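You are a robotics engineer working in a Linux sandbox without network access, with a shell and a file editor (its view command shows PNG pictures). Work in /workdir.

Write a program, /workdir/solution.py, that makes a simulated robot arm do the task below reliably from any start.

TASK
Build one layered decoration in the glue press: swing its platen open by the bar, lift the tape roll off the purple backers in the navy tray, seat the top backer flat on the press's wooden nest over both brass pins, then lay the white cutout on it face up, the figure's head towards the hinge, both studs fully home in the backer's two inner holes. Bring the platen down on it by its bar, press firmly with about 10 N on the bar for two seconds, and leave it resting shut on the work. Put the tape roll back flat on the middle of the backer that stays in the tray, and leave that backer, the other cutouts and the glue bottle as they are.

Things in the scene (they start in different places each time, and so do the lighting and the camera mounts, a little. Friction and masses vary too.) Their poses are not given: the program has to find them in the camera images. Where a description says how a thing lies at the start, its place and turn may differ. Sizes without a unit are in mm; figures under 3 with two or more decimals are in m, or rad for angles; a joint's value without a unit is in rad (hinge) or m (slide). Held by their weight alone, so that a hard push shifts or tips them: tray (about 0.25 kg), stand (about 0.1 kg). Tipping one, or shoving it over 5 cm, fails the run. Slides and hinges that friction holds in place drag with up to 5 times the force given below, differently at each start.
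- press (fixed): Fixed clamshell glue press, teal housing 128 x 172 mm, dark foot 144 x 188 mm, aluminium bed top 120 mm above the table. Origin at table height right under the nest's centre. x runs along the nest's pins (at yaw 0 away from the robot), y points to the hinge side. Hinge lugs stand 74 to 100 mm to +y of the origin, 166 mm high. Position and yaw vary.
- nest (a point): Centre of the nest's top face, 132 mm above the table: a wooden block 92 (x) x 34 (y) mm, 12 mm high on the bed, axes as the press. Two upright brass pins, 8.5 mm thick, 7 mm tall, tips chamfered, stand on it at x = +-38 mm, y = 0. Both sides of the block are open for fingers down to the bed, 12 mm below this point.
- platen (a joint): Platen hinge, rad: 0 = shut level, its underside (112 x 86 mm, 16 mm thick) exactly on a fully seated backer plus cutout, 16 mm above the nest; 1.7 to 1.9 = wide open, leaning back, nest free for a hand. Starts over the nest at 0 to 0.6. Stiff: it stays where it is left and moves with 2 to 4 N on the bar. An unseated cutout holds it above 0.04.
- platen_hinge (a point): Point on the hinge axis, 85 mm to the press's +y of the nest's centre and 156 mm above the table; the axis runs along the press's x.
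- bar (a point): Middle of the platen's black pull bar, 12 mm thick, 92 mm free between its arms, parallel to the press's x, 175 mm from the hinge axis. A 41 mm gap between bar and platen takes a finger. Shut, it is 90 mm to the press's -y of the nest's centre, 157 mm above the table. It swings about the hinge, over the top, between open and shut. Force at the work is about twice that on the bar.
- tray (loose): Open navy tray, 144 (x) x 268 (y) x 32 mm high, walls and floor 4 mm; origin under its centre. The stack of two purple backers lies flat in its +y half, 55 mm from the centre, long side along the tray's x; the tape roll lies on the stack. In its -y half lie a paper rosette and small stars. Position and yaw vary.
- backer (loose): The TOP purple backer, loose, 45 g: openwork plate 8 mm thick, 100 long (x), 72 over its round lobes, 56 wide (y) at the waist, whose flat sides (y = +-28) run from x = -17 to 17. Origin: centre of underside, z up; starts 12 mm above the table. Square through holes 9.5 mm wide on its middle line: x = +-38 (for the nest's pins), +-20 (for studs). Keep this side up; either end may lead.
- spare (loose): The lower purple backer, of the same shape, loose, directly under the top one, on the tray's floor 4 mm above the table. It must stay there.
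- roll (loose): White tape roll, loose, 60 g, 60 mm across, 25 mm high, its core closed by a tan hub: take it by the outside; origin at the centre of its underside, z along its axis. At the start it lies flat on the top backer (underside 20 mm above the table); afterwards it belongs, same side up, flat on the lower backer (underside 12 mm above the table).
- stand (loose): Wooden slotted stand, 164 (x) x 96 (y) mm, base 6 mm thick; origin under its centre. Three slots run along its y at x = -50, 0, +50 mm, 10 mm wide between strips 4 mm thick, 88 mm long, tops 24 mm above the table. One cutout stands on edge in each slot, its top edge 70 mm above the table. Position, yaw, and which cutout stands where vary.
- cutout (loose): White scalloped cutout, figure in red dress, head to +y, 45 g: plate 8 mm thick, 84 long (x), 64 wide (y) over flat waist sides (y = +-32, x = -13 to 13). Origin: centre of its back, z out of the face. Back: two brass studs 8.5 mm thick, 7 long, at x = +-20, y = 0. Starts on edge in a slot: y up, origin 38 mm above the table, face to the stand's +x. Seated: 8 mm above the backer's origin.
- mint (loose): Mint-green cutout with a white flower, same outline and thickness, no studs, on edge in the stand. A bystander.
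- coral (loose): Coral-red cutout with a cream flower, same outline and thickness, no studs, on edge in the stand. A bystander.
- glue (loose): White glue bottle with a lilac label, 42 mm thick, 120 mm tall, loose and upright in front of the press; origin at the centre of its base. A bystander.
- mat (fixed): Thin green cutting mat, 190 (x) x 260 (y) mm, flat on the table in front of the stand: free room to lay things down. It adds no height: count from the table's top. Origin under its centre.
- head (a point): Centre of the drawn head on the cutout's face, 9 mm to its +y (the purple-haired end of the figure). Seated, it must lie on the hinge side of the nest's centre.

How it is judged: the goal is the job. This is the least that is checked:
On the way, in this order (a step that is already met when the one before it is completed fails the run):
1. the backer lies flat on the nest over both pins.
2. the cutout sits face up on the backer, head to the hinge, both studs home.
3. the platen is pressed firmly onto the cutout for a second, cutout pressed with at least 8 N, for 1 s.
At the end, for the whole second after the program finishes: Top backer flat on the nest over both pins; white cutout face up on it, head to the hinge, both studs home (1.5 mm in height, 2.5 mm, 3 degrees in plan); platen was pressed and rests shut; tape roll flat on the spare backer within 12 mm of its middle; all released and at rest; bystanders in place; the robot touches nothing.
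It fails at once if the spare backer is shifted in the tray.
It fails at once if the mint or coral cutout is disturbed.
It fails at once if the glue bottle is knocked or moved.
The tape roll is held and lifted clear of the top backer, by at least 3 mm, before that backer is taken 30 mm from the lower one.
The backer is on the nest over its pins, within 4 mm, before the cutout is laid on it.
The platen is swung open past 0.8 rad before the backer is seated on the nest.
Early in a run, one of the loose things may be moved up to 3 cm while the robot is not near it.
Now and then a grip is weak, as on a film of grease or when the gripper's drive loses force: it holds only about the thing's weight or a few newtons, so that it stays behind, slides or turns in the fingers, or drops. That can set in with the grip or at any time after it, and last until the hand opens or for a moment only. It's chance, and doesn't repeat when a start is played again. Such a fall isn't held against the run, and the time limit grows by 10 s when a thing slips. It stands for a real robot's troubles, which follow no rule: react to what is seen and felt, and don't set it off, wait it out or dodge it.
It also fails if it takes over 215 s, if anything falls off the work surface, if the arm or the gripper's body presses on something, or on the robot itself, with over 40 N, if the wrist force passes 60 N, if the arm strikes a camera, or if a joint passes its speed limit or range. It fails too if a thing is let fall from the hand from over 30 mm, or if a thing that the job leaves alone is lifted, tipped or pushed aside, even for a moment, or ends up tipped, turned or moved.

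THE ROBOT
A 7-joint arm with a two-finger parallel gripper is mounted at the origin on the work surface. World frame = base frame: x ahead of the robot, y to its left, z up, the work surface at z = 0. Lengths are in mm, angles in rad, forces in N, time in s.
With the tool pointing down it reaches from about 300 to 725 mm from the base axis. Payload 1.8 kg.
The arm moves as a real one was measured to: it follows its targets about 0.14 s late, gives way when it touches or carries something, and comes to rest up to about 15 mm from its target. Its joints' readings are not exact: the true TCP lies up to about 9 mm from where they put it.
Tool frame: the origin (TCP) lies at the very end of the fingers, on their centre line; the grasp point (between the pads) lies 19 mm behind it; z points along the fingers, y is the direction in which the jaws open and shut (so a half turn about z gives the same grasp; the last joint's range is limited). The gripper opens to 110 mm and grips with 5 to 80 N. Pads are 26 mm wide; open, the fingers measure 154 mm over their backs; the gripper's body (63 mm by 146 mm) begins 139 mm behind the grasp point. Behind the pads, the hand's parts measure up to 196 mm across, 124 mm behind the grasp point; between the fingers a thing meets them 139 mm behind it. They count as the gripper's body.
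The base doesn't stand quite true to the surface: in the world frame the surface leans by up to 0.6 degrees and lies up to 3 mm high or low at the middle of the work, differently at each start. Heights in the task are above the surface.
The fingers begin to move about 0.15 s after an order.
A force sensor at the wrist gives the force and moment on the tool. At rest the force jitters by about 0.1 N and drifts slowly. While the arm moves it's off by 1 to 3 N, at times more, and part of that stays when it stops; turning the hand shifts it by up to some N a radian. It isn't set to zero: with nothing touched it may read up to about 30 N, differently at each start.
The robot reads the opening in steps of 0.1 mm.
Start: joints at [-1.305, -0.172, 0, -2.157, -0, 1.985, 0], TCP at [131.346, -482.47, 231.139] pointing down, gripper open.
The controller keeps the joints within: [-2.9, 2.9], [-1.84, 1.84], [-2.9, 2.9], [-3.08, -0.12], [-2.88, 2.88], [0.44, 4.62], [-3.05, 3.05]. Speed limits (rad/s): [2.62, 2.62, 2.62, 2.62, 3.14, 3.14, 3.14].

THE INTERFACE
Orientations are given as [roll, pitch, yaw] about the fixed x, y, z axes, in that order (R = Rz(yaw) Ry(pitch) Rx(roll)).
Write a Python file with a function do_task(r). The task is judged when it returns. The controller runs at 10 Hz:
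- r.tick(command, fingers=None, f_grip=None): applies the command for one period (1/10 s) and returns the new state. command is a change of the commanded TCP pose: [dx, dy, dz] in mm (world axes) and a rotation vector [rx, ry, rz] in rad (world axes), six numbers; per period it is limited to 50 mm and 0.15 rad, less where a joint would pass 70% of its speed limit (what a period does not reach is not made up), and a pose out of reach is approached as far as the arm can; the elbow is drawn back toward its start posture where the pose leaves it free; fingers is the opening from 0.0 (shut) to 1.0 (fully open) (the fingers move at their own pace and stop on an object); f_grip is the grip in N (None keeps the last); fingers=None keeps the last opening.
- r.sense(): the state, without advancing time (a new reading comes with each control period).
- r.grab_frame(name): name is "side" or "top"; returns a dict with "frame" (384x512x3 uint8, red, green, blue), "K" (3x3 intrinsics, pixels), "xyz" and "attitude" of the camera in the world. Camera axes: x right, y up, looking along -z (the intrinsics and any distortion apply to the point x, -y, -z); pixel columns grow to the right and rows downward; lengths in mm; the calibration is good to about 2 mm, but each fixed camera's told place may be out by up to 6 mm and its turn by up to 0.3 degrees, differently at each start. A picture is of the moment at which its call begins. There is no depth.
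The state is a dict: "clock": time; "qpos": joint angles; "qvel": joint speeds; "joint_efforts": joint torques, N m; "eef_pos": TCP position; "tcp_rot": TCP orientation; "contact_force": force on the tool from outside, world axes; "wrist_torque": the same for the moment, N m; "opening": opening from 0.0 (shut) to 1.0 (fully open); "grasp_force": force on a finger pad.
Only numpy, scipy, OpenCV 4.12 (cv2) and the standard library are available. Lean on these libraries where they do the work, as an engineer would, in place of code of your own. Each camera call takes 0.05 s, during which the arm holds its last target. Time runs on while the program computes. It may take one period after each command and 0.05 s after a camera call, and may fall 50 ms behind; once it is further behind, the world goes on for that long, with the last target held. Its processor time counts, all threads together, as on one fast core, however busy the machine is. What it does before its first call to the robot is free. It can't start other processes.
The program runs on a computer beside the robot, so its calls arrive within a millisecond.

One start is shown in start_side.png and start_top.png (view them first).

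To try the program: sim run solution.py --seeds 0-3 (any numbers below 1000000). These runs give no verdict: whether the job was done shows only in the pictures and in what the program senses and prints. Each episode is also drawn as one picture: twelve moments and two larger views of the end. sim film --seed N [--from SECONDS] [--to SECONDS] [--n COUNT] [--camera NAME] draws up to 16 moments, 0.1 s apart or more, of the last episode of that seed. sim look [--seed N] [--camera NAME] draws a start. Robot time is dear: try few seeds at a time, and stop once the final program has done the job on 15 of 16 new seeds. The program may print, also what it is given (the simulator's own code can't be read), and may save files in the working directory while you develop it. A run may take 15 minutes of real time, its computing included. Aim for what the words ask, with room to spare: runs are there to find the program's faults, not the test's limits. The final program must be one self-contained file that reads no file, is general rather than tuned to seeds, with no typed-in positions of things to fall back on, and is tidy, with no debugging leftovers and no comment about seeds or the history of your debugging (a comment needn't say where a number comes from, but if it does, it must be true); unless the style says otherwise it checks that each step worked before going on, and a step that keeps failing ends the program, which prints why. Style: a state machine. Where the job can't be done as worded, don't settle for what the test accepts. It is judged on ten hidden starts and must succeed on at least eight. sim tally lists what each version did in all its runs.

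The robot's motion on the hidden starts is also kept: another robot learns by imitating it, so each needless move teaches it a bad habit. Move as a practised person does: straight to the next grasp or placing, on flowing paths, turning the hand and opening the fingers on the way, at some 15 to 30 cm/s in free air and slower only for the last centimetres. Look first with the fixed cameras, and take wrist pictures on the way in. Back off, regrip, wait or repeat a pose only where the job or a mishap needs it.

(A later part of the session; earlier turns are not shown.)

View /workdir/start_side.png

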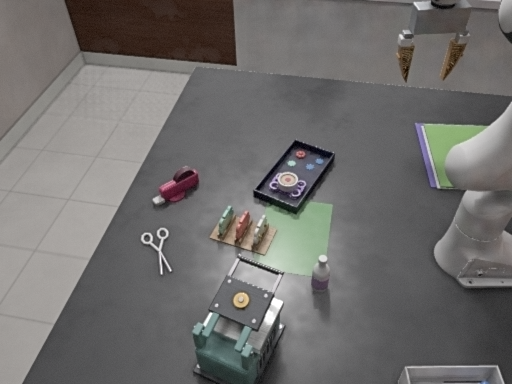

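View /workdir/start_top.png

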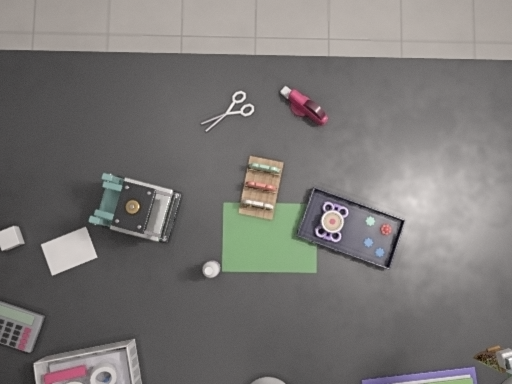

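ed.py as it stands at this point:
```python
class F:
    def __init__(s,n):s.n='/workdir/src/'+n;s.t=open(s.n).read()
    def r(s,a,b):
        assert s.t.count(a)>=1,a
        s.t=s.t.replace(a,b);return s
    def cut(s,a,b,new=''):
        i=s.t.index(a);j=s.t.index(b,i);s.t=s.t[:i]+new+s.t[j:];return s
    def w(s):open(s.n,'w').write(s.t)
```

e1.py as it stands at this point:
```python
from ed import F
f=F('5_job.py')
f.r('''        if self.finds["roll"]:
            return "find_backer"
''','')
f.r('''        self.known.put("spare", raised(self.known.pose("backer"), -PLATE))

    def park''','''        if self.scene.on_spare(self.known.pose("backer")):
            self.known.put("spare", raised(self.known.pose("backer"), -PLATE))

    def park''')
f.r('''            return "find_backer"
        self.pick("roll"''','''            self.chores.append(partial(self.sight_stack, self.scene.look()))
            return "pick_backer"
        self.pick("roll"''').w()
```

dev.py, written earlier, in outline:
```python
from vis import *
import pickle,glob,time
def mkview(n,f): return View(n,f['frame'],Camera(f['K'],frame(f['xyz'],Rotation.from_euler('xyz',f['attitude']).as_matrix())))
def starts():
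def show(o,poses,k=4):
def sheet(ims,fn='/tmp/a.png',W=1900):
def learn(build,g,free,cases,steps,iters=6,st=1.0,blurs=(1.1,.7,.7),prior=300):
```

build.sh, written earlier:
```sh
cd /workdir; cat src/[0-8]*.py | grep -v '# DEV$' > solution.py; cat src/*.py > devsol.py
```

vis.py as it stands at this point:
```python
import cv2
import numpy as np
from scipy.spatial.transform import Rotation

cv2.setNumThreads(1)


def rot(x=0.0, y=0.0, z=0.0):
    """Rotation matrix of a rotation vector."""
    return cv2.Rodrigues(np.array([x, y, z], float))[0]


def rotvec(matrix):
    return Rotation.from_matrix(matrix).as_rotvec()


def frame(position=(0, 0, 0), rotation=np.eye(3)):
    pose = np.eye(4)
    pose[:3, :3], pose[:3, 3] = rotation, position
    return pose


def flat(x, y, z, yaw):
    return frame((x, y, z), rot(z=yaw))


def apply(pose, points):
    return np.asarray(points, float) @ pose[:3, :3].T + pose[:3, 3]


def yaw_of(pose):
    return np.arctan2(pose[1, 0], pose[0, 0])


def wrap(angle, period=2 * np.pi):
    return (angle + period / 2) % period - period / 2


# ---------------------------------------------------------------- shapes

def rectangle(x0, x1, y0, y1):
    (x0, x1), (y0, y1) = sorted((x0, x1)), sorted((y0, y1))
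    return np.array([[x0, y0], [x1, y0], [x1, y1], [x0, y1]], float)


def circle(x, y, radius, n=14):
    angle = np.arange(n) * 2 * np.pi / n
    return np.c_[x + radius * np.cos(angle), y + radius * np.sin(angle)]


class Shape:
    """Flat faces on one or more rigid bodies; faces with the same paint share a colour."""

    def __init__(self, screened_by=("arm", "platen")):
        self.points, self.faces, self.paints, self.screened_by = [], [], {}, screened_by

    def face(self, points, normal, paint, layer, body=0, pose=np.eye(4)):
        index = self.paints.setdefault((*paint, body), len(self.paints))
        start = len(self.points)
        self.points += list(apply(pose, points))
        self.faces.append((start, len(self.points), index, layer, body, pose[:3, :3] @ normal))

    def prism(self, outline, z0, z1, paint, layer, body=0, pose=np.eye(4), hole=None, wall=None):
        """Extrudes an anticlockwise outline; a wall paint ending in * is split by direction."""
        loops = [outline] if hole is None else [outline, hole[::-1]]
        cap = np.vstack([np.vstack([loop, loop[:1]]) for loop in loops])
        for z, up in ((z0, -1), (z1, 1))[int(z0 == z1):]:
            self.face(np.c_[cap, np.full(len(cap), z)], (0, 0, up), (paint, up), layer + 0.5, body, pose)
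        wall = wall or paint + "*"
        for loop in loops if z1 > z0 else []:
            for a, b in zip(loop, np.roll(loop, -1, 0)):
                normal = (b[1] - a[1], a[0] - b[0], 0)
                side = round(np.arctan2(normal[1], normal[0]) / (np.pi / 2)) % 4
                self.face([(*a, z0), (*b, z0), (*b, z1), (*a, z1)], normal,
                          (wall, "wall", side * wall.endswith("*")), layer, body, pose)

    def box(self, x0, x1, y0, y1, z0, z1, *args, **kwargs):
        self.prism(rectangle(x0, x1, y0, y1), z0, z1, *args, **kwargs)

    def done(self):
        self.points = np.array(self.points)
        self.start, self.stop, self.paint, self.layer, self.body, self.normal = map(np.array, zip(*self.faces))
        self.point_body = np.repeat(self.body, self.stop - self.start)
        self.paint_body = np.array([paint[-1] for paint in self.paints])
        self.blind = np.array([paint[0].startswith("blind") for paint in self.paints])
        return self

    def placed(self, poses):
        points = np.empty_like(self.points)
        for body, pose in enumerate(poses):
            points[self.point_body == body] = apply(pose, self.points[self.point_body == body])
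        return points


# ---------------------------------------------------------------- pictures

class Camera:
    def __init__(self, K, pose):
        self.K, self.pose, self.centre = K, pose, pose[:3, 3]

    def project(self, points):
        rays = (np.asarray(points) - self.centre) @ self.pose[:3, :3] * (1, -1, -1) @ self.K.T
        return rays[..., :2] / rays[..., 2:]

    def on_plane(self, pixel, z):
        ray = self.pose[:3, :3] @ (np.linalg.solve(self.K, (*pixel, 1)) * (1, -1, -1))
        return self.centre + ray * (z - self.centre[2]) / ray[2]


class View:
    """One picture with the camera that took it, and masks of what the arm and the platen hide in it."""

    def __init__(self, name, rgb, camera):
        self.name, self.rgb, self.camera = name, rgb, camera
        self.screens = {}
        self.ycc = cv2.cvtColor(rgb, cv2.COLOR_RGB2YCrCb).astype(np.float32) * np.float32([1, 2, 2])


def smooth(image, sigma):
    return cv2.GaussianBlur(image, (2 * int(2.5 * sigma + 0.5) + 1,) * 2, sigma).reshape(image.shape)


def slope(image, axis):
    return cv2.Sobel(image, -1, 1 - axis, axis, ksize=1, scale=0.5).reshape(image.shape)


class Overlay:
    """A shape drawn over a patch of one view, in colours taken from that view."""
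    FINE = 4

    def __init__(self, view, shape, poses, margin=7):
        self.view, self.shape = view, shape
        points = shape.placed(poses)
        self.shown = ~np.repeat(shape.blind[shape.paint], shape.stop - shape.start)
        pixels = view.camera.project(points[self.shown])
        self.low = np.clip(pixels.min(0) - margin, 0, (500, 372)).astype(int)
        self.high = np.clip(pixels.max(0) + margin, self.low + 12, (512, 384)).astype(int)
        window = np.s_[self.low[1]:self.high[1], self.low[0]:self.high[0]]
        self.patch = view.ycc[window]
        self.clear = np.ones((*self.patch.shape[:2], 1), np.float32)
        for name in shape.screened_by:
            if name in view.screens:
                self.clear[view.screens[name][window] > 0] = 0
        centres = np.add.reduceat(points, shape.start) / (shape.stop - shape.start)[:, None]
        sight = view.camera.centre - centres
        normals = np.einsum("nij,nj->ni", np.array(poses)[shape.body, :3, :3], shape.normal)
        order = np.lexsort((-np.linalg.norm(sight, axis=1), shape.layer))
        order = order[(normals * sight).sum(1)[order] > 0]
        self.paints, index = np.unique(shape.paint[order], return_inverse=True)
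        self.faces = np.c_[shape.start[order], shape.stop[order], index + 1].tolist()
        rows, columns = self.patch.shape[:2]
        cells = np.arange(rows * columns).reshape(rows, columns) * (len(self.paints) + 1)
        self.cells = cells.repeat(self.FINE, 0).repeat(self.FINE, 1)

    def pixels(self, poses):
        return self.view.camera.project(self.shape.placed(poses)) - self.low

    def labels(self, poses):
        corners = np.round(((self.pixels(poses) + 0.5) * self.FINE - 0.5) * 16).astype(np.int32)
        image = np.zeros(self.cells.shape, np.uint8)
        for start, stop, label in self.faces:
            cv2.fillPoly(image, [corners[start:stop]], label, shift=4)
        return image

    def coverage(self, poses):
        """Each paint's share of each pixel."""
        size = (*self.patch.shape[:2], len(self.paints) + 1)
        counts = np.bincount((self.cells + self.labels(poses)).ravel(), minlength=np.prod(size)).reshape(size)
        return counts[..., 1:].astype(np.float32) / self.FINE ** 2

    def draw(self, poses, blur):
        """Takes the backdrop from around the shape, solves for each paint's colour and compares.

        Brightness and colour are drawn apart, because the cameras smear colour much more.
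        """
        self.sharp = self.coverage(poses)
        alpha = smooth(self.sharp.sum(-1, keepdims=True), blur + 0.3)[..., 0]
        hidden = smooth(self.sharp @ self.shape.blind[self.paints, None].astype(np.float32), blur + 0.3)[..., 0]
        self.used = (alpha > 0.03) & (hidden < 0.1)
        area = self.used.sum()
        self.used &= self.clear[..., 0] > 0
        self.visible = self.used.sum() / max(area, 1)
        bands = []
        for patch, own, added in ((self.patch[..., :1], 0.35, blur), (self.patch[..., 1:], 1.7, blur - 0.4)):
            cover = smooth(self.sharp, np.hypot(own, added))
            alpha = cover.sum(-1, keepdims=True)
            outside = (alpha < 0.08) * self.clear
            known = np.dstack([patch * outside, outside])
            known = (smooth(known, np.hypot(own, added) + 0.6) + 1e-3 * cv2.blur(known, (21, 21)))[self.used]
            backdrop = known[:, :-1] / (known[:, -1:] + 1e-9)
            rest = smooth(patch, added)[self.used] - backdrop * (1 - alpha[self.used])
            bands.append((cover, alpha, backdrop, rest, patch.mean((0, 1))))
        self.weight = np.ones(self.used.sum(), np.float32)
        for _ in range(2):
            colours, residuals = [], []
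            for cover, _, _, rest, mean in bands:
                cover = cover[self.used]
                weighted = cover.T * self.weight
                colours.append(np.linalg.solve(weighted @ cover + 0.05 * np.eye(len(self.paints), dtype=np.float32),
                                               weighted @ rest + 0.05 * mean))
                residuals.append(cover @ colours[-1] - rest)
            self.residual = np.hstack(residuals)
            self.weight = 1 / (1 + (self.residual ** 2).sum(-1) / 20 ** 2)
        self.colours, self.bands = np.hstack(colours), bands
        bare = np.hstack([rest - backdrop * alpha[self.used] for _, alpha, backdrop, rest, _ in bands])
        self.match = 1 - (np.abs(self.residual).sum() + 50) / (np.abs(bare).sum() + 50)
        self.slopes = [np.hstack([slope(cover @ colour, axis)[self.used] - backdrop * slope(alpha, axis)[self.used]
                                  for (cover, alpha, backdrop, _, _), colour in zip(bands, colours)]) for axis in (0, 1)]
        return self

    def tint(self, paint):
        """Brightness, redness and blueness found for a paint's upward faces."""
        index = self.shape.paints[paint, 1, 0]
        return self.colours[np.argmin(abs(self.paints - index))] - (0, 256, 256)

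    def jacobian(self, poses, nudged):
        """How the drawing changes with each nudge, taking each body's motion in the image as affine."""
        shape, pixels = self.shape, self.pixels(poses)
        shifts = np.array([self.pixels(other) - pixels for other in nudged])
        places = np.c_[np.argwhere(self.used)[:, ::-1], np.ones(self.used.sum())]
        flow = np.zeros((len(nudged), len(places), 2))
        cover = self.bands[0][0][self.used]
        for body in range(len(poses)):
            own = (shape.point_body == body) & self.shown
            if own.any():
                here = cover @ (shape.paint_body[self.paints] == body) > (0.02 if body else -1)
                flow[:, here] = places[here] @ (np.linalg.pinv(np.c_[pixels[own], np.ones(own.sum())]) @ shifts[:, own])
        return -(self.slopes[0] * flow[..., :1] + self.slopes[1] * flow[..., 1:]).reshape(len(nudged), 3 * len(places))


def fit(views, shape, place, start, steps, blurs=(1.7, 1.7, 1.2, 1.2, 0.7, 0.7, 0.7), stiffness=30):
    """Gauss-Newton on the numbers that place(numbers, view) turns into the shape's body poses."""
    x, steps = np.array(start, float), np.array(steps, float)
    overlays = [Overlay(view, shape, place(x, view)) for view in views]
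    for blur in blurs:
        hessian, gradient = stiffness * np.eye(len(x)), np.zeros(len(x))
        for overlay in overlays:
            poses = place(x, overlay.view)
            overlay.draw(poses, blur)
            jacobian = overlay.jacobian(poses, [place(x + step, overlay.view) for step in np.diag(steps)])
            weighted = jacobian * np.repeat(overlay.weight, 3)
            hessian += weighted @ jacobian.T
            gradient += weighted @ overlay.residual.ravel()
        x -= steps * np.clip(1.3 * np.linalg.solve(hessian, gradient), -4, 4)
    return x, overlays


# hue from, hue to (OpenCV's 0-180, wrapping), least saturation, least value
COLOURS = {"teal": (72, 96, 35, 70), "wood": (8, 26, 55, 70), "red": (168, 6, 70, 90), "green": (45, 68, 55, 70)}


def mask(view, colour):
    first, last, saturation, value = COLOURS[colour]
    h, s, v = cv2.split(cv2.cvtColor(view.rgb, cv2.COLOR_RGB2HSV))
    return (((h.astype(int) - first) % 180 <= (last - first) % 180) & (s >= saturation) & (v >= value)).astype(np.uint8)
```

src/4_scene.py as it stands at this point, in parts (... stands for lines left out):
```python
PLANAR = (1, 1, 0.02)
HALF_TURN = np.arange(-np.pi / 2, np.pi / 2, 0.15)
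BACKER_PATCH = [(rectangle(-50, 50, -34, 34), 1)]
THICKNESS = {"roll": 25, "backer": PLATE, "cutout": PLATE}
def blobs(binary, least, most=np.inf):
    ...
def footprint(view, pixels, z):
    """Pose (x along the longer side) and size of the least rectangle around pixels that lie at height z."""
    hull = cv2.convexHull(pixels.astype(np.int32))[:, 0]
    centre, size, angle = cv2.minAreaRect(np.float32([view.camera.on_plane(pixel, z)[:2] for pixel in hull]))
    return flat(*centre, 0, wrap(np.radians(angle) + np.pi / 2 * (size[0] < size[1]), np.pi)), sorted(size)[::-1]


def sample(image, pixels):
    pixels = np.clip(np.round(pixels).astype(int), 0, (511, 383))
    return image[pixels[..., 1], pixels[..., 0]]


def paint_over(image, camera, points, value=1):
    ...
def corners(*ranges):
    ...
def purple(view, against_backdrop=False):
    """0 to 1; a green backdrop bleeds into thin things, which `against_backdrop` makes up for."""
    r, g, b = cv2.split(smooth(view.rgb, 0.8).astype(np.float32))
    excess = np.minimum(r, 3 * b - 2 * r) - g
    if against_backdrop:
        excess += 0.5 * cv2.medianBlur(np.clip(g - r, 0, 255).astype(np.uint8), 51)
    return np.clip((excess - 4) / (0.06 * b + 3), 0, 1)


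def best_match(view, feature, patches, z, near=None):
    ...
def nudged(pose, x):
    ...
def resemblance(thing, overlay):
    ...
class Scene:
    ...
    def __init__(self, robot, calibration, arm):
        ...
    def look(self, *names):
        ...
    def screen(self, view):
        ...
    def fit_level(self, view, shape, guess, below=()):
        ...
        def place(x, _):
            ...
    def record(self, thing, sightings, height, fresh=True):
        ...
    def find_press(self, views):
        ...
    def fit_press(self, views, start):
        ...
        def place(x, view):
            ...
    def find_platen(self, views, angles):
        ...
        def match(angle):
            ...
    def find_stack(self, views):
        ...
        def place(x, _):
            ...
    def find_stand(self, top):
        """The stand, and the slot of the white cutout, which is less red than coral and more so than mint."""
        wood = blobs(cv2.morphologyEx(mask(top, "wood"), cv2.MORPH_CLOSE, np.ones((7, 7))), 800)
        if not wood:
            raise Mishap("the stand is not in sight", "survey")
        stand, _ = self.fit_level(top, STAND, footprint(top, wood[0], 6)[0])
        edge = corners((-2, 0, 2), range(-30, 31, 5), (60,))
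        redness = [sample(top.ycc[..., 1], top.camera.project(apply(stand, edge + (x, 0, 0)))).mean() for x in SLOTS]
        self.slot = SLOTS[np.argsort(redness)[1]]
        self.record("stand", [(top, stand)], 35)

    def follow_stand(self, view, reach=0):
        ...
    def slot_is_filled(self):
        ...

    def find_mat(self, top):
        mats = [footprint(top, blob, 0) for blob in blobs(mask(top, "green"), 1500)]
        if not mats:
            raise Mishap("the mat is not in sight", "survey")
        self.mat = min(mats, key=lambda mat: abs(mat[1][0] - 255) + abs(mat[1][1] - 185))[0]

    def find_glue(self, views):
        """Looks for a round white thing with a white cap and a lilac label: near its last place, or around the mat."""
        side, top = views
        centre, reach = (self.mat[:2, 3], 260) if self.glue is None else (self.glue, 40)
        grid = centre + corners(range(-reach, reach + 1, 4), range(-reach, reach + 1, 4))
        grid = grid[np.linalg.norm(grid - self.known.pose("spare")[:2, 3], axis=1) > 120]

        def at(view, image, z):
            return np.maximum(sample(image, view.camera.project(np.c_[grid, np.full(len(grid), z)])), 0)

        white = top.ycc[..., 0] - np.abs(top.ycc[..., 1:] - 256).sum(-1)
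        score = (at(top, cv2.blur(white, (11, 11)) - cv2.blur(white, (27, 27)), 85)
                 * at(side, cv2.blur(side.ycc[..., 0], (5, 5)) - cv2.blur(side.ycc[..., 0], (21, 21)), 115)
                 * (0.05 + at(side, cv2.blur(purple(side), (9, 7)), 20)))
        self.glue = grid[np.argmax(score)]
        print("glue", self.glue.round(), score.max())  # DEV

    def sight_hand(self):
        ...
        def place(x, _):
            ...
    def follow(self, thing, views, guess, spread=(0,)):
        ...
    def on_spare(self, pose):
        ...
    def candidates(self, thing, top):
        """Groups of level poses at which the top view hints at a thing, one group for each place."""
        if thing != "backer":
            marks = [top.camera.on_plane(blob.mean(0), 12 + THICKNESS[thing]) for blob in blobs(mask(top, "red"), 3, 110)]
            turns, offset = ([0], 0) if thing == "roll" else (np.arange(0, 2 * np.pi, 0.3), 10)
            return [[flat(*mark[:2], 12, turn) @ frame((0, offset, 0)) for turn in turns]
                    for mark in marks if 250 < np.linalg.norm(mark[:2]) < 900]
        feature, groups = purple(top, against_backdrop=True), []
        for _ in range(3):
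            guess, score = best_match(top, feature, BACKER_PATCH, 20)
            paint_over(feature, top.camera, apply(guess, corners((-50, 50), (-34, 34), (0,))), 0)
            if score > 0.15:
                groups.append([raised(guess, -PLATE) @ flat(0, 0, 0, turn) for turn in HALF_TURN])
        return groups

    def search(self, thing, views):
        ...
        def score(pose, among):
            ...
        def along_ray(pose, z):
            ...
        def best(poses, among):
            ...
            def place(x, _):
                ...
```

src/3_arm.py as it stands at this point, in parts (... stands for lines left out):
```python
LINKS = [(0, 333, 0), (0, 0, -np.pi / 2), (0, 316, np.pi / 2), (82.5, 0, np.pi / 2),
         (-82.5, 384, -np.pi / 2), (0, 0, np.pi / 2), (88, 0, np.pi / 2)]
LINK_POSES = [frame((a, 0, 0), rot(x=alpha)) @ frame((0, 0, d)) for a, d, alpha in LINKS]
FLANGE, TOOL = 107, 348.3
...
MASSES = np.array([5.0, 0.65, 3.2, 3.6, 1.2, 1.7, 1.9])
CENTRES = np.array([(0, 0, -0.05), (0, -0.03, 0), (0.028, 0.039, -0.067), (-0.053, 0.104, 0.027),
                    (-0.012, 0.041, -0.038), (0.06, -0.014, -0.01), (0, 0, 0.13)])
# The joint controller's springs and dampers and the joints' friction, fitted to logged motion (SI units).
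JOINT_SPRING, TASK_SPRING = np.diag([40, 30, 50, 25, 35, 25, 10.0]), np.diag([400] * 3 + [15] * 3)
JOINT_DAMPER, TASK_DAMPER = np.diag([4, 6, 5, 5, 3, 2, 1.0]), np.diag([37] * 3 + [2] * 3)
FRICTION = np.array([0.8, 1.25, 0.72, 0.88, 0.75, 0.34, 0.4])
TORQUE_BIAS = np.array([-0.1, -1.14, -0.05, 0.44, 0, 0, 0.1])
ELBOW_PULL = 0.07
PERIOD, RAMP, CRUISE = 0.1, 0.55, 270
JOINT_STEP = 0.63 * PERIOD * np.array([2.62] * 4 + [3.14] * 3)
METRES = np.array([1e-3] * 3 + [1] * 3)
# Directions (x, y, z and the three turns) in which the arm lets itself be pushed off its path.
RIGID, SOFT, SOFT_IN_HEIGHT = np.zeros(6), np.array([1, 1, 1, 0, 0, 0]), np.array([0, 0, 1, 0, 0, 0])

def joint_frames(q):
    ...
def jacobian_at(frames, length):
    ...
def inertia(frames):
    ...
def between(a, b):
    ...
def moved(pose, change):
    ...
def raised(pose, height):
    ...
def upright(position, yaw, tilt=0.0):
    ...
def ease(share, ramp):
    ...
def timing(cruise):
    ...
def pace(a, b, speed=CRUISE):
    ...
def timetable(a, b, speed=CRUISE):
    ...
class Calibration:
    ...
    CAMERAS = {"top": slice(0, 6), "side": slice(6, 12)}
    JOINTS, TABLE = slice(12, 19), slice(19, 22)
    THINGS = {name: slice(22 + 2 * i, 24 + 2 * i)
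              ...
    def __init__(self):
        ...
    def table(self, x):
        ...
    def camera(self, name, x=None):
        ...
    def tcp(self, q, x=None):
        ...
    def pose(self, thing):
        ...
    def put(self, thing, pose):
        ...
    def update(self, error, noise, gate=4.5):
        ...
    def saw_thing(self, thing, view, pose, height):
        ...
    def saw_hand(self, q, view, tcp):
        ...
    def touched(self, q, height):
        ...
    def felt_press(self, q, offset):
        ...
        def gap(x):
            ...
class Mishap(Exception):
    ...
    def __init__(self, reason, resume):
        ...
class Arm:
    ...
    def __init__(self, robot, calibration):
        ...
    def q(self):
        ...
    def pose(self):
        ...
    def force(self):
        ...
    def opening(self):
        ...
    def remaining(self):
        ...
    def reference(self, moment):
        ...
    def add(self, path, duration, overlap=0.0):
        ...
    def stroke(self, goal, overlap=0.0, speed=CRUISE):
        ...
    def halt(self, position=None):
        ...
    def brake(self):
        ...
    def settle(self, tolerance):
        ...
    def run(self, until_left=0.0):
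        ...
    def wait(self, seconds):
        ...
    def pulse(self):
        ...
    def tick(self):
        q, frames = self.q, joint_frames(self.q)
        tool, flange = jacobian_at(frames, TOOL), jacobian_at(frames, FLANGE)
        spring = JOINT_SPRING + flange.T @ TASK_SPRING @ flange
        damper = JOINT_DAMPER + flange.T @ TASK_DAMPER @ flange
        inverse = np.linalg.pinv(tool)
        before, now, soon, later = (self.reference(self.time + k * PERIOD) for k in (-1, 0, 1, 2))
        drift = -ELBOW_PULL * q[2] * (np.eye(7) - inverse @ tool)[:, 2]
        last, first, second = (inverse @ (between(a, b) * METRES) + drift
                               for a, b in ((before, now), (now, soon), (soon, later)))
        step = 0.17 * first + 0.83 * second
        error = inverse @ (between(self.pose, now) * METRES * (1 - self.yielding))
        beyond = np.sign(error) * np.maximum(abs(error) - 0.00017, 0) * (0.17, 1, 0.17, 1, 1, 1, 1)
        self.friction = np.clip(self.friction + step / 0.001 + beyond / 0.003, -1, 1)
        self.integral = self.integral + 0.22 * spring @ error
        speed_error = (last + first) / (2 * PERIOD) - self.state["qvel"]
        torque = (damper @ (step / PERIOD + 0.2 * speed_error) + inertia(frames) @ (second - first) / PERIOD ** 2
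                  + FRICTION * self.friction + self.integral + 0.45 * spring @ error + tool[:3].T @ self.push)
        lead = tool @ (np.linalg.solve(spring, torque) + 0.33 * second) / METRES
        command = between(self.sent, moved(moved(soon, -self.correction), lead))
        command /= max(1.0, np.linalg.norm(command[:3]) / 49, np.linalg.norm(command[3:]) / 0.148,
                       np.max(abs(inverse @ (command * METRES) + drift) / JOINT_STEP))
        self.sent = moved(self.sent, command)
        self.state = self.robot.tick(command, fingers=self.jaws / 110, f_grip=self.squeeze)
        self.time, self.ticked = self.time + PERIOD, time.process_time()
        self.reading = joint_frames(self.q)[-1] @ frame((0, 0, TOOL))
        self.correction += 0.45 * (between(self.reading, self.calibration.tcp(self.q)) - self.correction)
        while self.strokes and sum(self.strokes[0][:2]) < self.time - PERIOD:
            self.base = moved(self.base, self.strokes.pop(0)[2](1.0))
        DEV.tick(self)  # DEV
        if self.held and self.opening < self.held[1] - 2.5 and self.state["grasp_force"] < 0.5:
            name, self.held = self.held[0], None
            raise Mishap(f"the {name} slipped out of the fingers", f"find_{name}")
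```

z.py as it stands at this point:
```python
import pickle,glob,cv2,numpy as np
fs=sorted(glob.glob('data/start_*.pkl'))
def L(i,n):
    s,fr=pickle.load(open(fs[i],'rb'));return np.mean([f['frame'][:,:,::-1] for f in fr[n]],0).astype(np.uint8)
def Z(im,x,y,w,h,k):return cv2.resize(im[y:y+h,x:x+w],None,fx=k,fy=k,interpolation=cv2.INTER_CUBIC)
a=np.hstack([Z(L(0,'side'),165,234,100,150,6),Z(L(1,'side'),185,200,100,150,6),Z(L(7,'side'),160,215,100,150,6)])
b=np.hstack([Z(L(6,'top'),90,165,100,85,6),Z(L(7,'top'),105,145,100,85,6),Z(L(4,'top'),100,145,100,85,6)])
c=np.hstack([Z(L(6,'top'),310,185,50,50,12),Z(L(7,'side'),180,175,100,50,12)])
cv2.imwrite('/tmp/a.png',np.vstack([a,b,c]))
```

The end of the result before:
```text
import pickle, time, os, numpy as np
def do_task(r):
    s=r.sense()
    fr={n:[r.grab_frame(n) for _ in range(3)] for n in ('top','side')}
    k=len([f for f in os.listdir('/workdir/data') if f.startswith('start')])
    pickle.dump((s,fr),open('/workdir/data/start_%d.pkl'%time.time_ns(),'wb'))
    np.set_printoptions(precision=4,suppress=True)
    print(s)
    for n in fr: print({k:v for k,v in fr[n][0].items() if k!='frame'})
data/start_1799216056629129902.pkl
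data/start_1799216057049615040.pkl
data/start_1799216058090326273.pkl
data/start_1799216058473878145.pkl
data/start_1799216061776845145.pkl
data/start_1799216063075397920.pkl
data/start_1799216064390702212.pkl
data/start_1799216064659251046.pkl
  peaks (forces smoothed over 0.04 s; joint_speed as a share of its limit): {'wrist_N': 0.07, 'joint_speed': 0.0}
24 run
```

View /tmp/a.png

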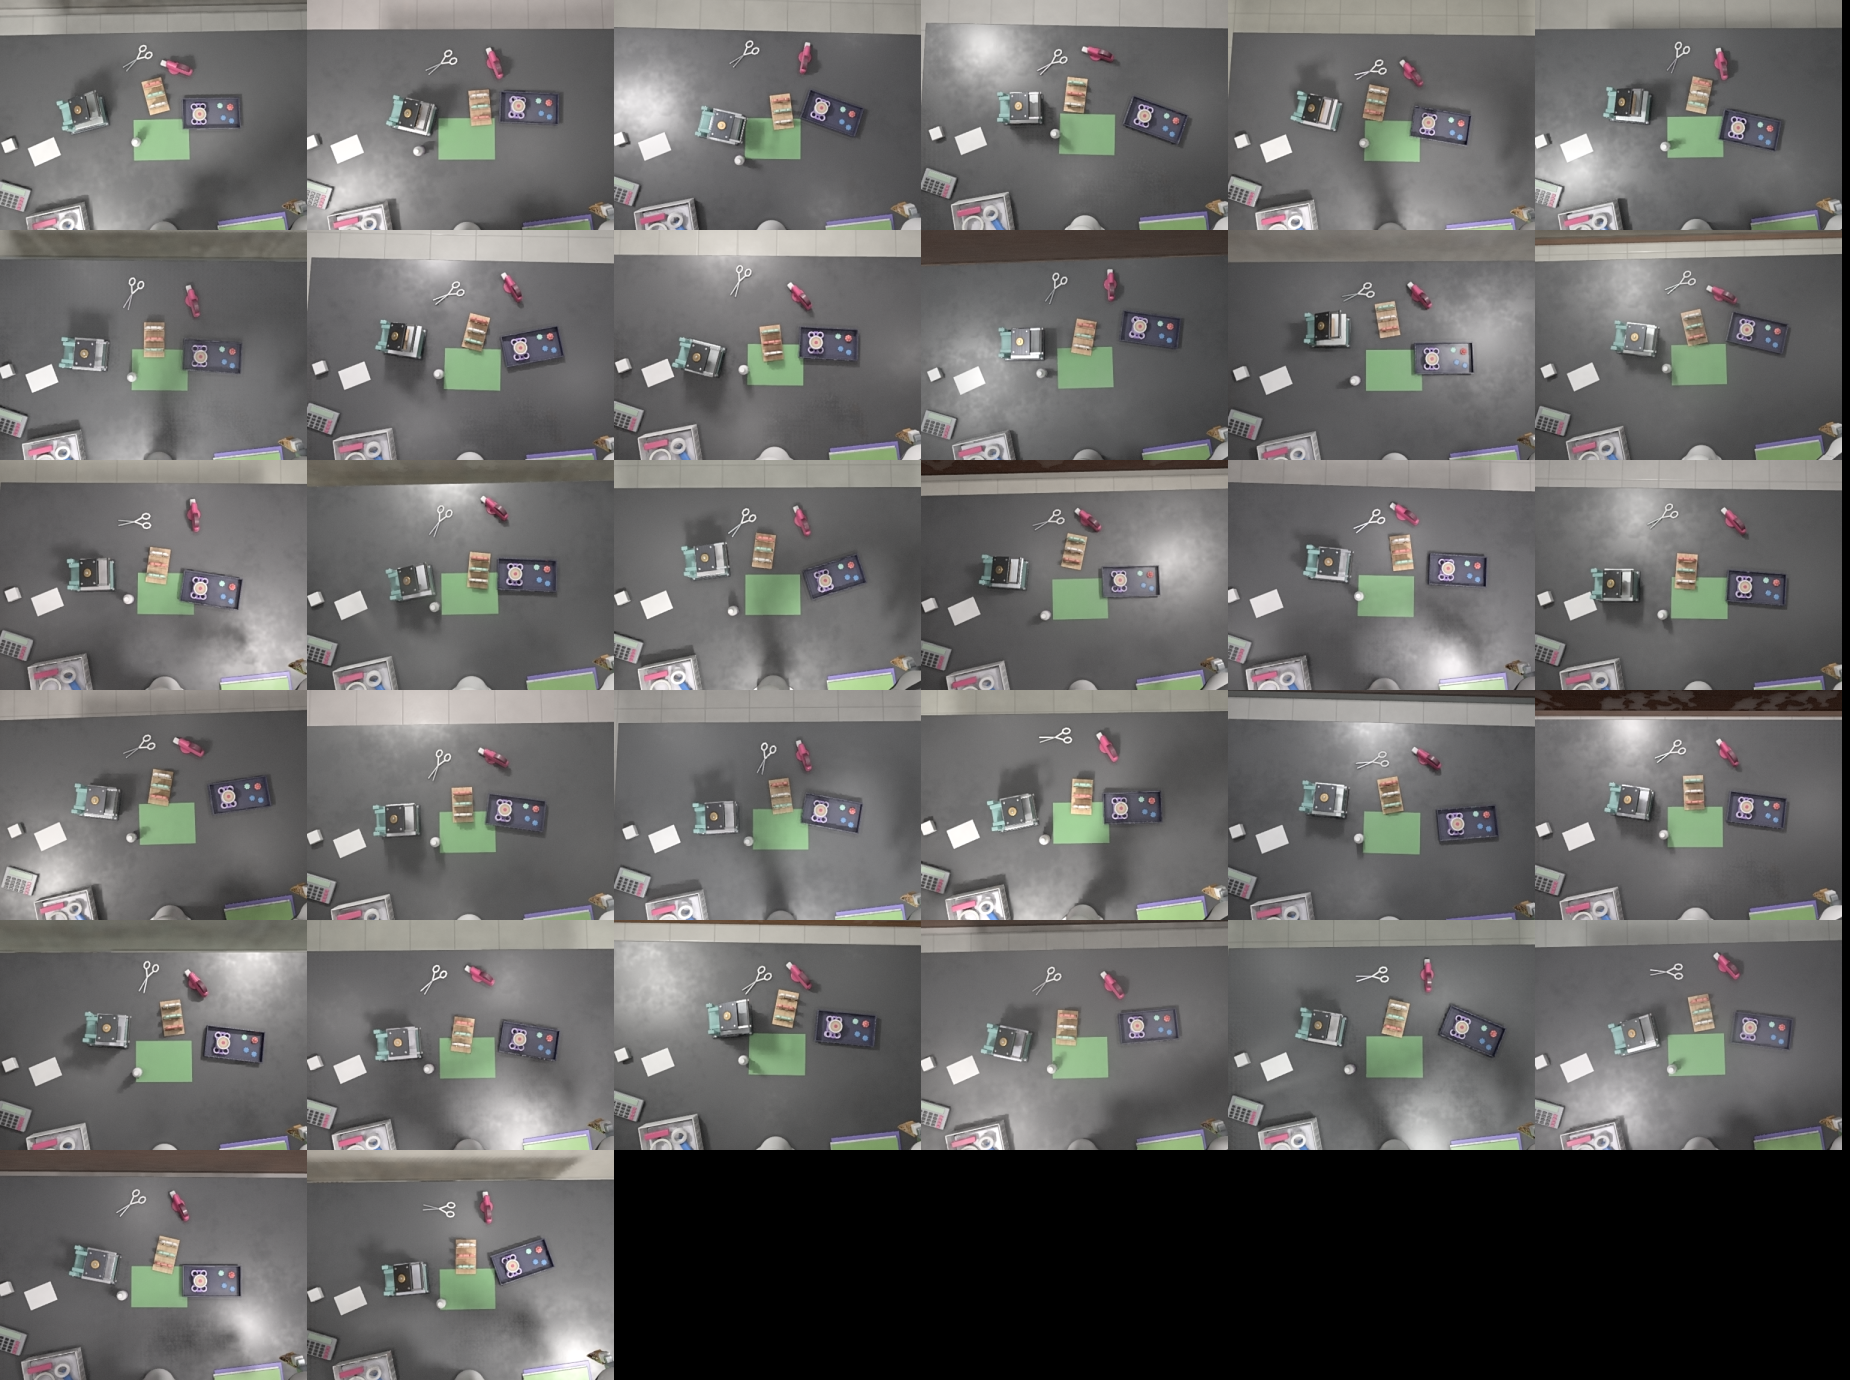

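```bash
cd /workdir && cat > e1.py <<'E'
from ed import F
f=F('1_vis.py')
f.r('''        self.screens = {}
''','''        self.screens = {}
        self.in_reach = np.zeros(rgb.shape[:2], np.uint8)
        for radius, value in ((850, 1), (260, 0)):
            ring = camera.project(np.c_[circle(0, 0, radius, 40), np.full(40, 40)])
            cv2.fillPoly(self.in_reach, [np.round(ring).astype(np.int32)], value)
''')
f.r("    return (((h.astype(int) - first) % 180 <= (last - first) % 180) & (s >= saturation) & (v >= value)).astype(np.uint8)","    return view.in_reach * (((h.astype(int) - first) % 180 <= (last - first) % 180) & (s >= saturation) & (v >= value))")
f.w()
f=F('4_scene.py')
f.r("return np.clip((excess - 4) / (0.06 * b + 3), 0, 1)","return np.clip((excess - 4) / (0.06 * b + 3), 0, 1) * view.in_reach")
f.r('''def sample(image''','''def find_board(top, binary, size, z, name):
    """Pose of the region whose footprint is nearest to a size."""
    boards = [(np.abs(np.subtract(found, size)).sum(), pose)
              for pose, found in (footprint(top, blob, z) for blob in blobs(binary, 800))]
    misfit, pose = min(boards, key=lambda board: board[0], default=(np.inf, None))
    print(name, "misfit", round(misfit))  # DEV
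    if misfit > 0.25 * sum(size):
        raise Mishap(f"the {name} is not in sight", "survey")
    return pose


def sample(image''')
f.cut("        wood = blobs(cv2","        edge = corners",'''        wood = cv2.morphologyEx(mask(top, "wood"), cv2.MORPH_CLOSE, np.ones((7, 7)))
        stand, _ = self.fit_level(top, STAND, find_board(top, wood, (164, 96), 6, "stand"))
''')
f.r("        self.slot = SLOTS[np.argsort(redness)[1]]\n","        self.slot = SLOTS[np.argsort(redness)[1]]\n        print('redness', np.sort(redness).round() - 256, round(_.match, 2))  # DEV\n")
f.cut("        mats = [footprint","    def find_glue",'''        self.mat = find_board(top, mask(top, "green"), (260, 190), 0, "mat")

''').r("if 250 < np.linalg.norm(mark[:2]) < 900]","]").r("for mark in marks ]","for mark in marks]")
f.w()
f=F('3_arm.py').r("self.integral = self.integral + 0.22 * spring @ error","self.integral = np.clip(self.integral + 0.22 * spring @ error, -MOST_INTEGRAL, MOST_INTEGRAL)").r("ELBOW_PULL = 0.07","ELBOW_PULL, MOST_INTEGRAL = 0.07, 7")
f.r('''        if self.held and self.opening''','''        if np.linalg.norm(between(self.pose, soon)[:3]) > 60:
            raise Mishap("the arm cannot follow its path", None)
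        if self.held and self.opening''').w()
E
python3 e1.py; sh build.sh; cat > sv.py <<'E'
import devsol as S,glob,pickle,io,contextlib,types,re
from devsol import *
from dev import sheet
ims=[]
for f in sorted(glob.glob('data/start_*.pkl')):
    s,fr=pickle.load(open(f,'rb'));r=types.SimpleNamespace(sense=lambda:s,grab_frame=lambda n:fr[n][0]);j=Job(r);o=io.StringIO()
    with contextlib.redirect_stdout(o):
        j.survey();k=j.known;sc=j.scene
        spots=j.mat_spots(33);room=j.clearance(spots[:,None]+np.c_[circle(0,0,45),np.zeros(14)],skip='roll')
        cost=(0.8*np.linalg.norm(spots-k.pose('spare')[:3,3],axis=1)-np.linalg.norm(spots-j.scene.mat[:3,3],axis=1)+20*np.maximum(30-room,0))
        roll=k.pose('roll');k.put('roll',flat(*spots[np.argmin(cost)],0));p=j.laying_place()
    t=re.sub(r'np.float..|array|[()]','',o.getvalue());g=lambda n:' '.join(re.findall(n+r' (.*)',t))
    print(f[-10:-4],'pl',g('platen'),'|st %.2f'%float(g('stack')),'|mis',g('misfit'),'|red',g('redness'),'|gl',g('glue')[:18],'|lay',re.sub(' +',' ',g('  lay')),'|upd',np.abs(np.array([x.split() for x in re.findall(r'update \[(.*?)\]',t)],float)).max())
    cam=k.camera('top');im=cv2.resize(fr['top'][0]['frame'][...,::-1],None,fx=1.25,fy=1.25)
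    def poly(P,c):cv2.polylines(im,[(cam.project(P)*1.25).astype(np.int32)],True,c,1)
    R=lambda T,a,b,z:apply(T,np.c_[rectangle(-a,a,-b,b),np.full(4,z)])
    poly(R(k.pose('press'),46,17,132),(0,255,255));poly(bar_point(k.pose('press'),sc.platen)+np.c_[circle(0,0,8),np.zeros(14)],(0,0,255));poly(R(j.tray(),72,134,28),(0,255,255));poly(R(k.pose('stand')@frame((sc.slot,0,0)),12,50,50),(255,0,0));poly(np.c_[circle(*sc.glue,28),np.full(14,90)],(0,0,255));poly(R(p,42,32,0),(255,255,255));poly(apply(k.pose('roll'),np.c_[circle(0,0,30),np.zeros(14)]),(255,255,255));poly(apply(roll,np.c_[circle(0,0,33),np.full(14,25)]),(0,255,0))
    ims.append(im[140:370,90:550])
sheet(ims,W=1840)
E
python3 sv.py
```

View /tmp/a.png

```text
129902 pl 0.41 [0.95, 1.0, 0.95, 1.0] |st 0.37 |mis 15 23 |red [-17.   9.  72.] 0.91 |gl [433. 119.] 3590.1 |lay [221.88 25.08 0.85 466.19 -1.52 0. ] |upd 2.62
615040 pl 0.494 [0.87, 1.0, 0.94, 1.0] |st 0.33 |mis 11 20 |red [-16.  13.  66.] 0.94 |gl [389. 216.] 4165.5 |lay [194.88 28.02 0.55 424.66 28.08 0. ] |upd 27.21
326273 pl 0.016 [0.96, 1.0, 0.94, 1.0] |st 0.35 |mis 11 18 |red [-11.  12.  61.] 0.93 |gl [355. 157.] 5716.2 |lay [423.96 13.11 0.7 413.83 1.16 0. ] |upd 2.06
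878145 pl 0.241 [0.95, 1.0, 0.95, 1.0] |st 0.40 |mis 14 18 |red [-14.  11.  65.] 0.9 |gl [443. 144.] 5882.1 |lay [202.71 25.51 0.7 446.64 20.53 0. ] |upd 2.28
845145 pl 0.475 [0.95, 1.0, 0.96, 1.0] |st 0.37 |mis 14 20 |red [-13.   9.  56.] 0.94 |gl [430. 129.] 3029.2 |lay [218.87 25.08 0.85 454.41 12.76 0. ] |upd 1.61
397920 pl 0.56 [0.97, 1.0, 0.95, 1.0] |st 0.34 |mis 11 21 |red [-18.   8.  65.] 0.93 |gl [404. 138.] 5206.7 |lay [274.15 23.26 0.1 481.95 26.26 0. ] |upd 1.31
702212 pl 0.001 [0.94, 1.0, 0.97, 1.0] |st 0.28 |mis 6 28 |red [-7. 10. 62.] 0.93 |gl [412. 122.] 4210.9 |lay [467.48 12.07 0.85 431.01 9.92 0. ] |upd 1.84
251046 pl 0.528 [0.95, 1.0, 0.95, 1.0] |st 0.36 |mis 11 19 |red [-18.   8.  69.] 0.88 |gl [421. 150.] 3772.8 |lay [191.42 25.08 0.7 444.82 10.48 0. ] |upd 1.62
421146 pl 0.225 [0.96, 1.0, 0.94, 1.0] |st 0.44 |mis 9 18 |red [-9. 10. 66.] 0.9 |gl [422. 141.] 3319.3 |lay [446.57 12.86 0.25 395.57 17.1 0. ] |upd 3.0
424166 pl 0.248 [0.97, 1.0, 0.95, 1.0] |st 0.29 |mis 9 25 |red [-12.  11.  61.] 0.94 |gl [426. 201.] 2932.4 |lay [178.47 27.17 0.55 421.2 20.87 0. ] |upd 1.94
427082 pl 0.596 [0.96, 1.0, 0.96, 1.0] |st 0.36 |mis 32 27 |red [-14.  14.  61.] 0.95 |gl [401. 165.] 1449.6 |lay [305. 29.43 0.55 382.98 36.6 0. ] |upd 8.08
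427473 pl 0.177 [0.95, 1.0, 0.95, 1.0] |st 0.34 |mis 34 20 |red [-13.   9.  53.] 0.91 |gl [428. 140.] 4182.3 |lay [200.2 24.64 0.7 440.76 20.76 0. ] |upd 2.6
427586 pl 0.354 [0.95, 1.0, 0.96, 1.0] |st 0.39 |mis 8 27 |red [-14.   7.  69.] 0.94 |gl [419. 165.] 4942.6 |lay [520.33 7.98 0.7 408.89 36.93 0. ] |upd 2.18
431188 pl 0.464 [0.95, 1.0, 0.96, 1.0] |st 0.41 |mis 4 19 |red [-17.   9.  64.] 0.9 |gl [393. 152.] 1556.0 |lay [238.06 22.11 0.55 395.02 24.57 0. ] |upd 1.1
432621 pl 0.141 [0.95, 1.0, 0.97, 1.0] |st 0.33 |mis 14 26 |red [-17.  10.  70.] 0.94 |gl [371. 184.] 4927.1 |lay [177.3 30.15 0.55 496.5 -19.95 0. ] |upd 5.74
434370 pl 0.41 [0.96, 1.0, 0.97, 1.0] |st 0.30 |mis 11 23 |red [-14.  14.  55.] 0.92 |gl [378. 154.] 787.02 |lay [310.71 21.48 0.4 474.8 90.55 0. ] |upd 4.02
434913 pl 0.079 [0.94, 1.0, 0.97, 1.0] |st 0.31 |mis 11 30 |red [-17.  10.  70.] 0.92 |gl [439. 123.] 2668.2 |lay [233.03 25.08 0.85 467.58 2.78 0. ] |upd 6.33
436931 pl 0.317 [0.95, 1.0, 0.93, 1.0] |st 0.38 |mis 8 20 |red [-13.  13.  64.] 0.91 |gl [373. 177.] 1242.8 |lay [388.06 18.73 0.85 402.49 69.11 0. ] |upd 4.84
437353 pl 0.195 [0.96, 1.0, 0.94, 1.0] |st 0.42 |mis 10 16 |red [-17.  10.  64.] 0.91 |gl [388. 165.] 3445.2 |lay [201.12 25.08 0.7 431.06 1.38 0. ] |upd 1.85
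438332 pl 0.314 [0.95, 1.0, 0.96, 1.0] |st 0.34 |mis 5 16 |red [-13.  10.  65.] 0.91 |gl [406. 147.] 2958.1 |lay [181.99 25.08 0.55 400.88 19.31 0. ] |upd 4.11
439077 pl 0.285 [0.94, 1.0, 0.96, 1.0] |st 0.32 |mis 47 24 |red [12. 22. 24.] 0.87 |gl [395. 141.] 3319.2 |lay [216.99 25.08 0.85 451.24 1.4 0. ] |upd 1.79
439643 pl 0.088 [0.95, 1.0, 0.95, 1.0] |st 0.35 |mis 8 23 |red [-21.   6.  69.] 0.9 |gl [366. 171.] 3463.2 |lay [484.17 8.96 0.55 408.19 -1.18 0. ] |upd 1.84
441605 pl 0.055 [0.95, 1.0, 0.96, 1.0] |st 0.28 |mis 5 14 |red [-16.   7.  62.] 0.9 |gl [419. 146.] 3826.6 |lay [201.27 25.08 0.7 434.18 9.92 0. ] |upd 2.43
447898 pl 0.273 [0.95, 1.0, 0.94, 1.0] |st 0.31 |mis 12 22 |red [-16.  13.  62.] 0.91 |gl [413. 137.] 2876.7 |lay [211.5 25.08 0.85 436.69 17.11 0. ] |upd 4.7
451452 pl 0.139 [0.95, 1.0, 0.96, 1.0] |st 0.38 |mis 10 21 |red [-14.   9.  63.] 0.9 |gl [395. 122.] 1475.9 |lay [296.33 25.08 0.55 392.52 -5.47 0. ] |upd 2.75
454474 pl 0.061 [0.94, 1.0, 0.97, 1.0] |st 0.31 |mis 8 24 |red [-14.  12.  71.] 0.93 |gl [398. 176.] 3238.3 |lay [262.89 21.23 0.7 396.41 65.51 0. ] |upd 4.87
455198 pl 0.43 [0.95, 1.0, 0.95, 1.0] |st 0.29 |mis 18 15 |red [-12.  13.  60.] 0.93 |gl [414. 149.] 5194.0 |lay [244.4 25.08 1. 479.47 17.56 0. ] |upd 3.39
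459274 pl 0.343 [0.95, 1.0, 0.94, 1.0] |st 0.36 |mis 5 24 |red [-14.  11.  66.] 0.92 |gl [400. 126.] 2850.5 |lay [194.99 25.08 0.7 419.24 -9.01 0. ] |upd 4.72
Traceback (most recent call last):
  File "/workdir/sv.py", line 8, in <module>
    j.survey();k=j.known;sc=j.scene
    ~~~~~~~~^^
  File "/workdir/devsol.py", line 1494, in survey
    scene.find_stand(views[1])
    ~~~~~~~~~~~~~~~~^^^^^^^^^^
  File "/workdir/devsol.py", line 937, in find_stand
    stand, _ = self.fit_level(top, STAND, find_board(top, wood, (164, 96), 6, "stand"))
                                          ~~~~~~~~~~^^^^^^^^^^^^^^^^^^^^^^^^^^^^^^^^^^
  File "/workdir/devsol.py", line 718, in find_board
    raise Mishap(f"the {name} is not in sight", "survey")
devsol.Mishap: the stand is not in sight
```

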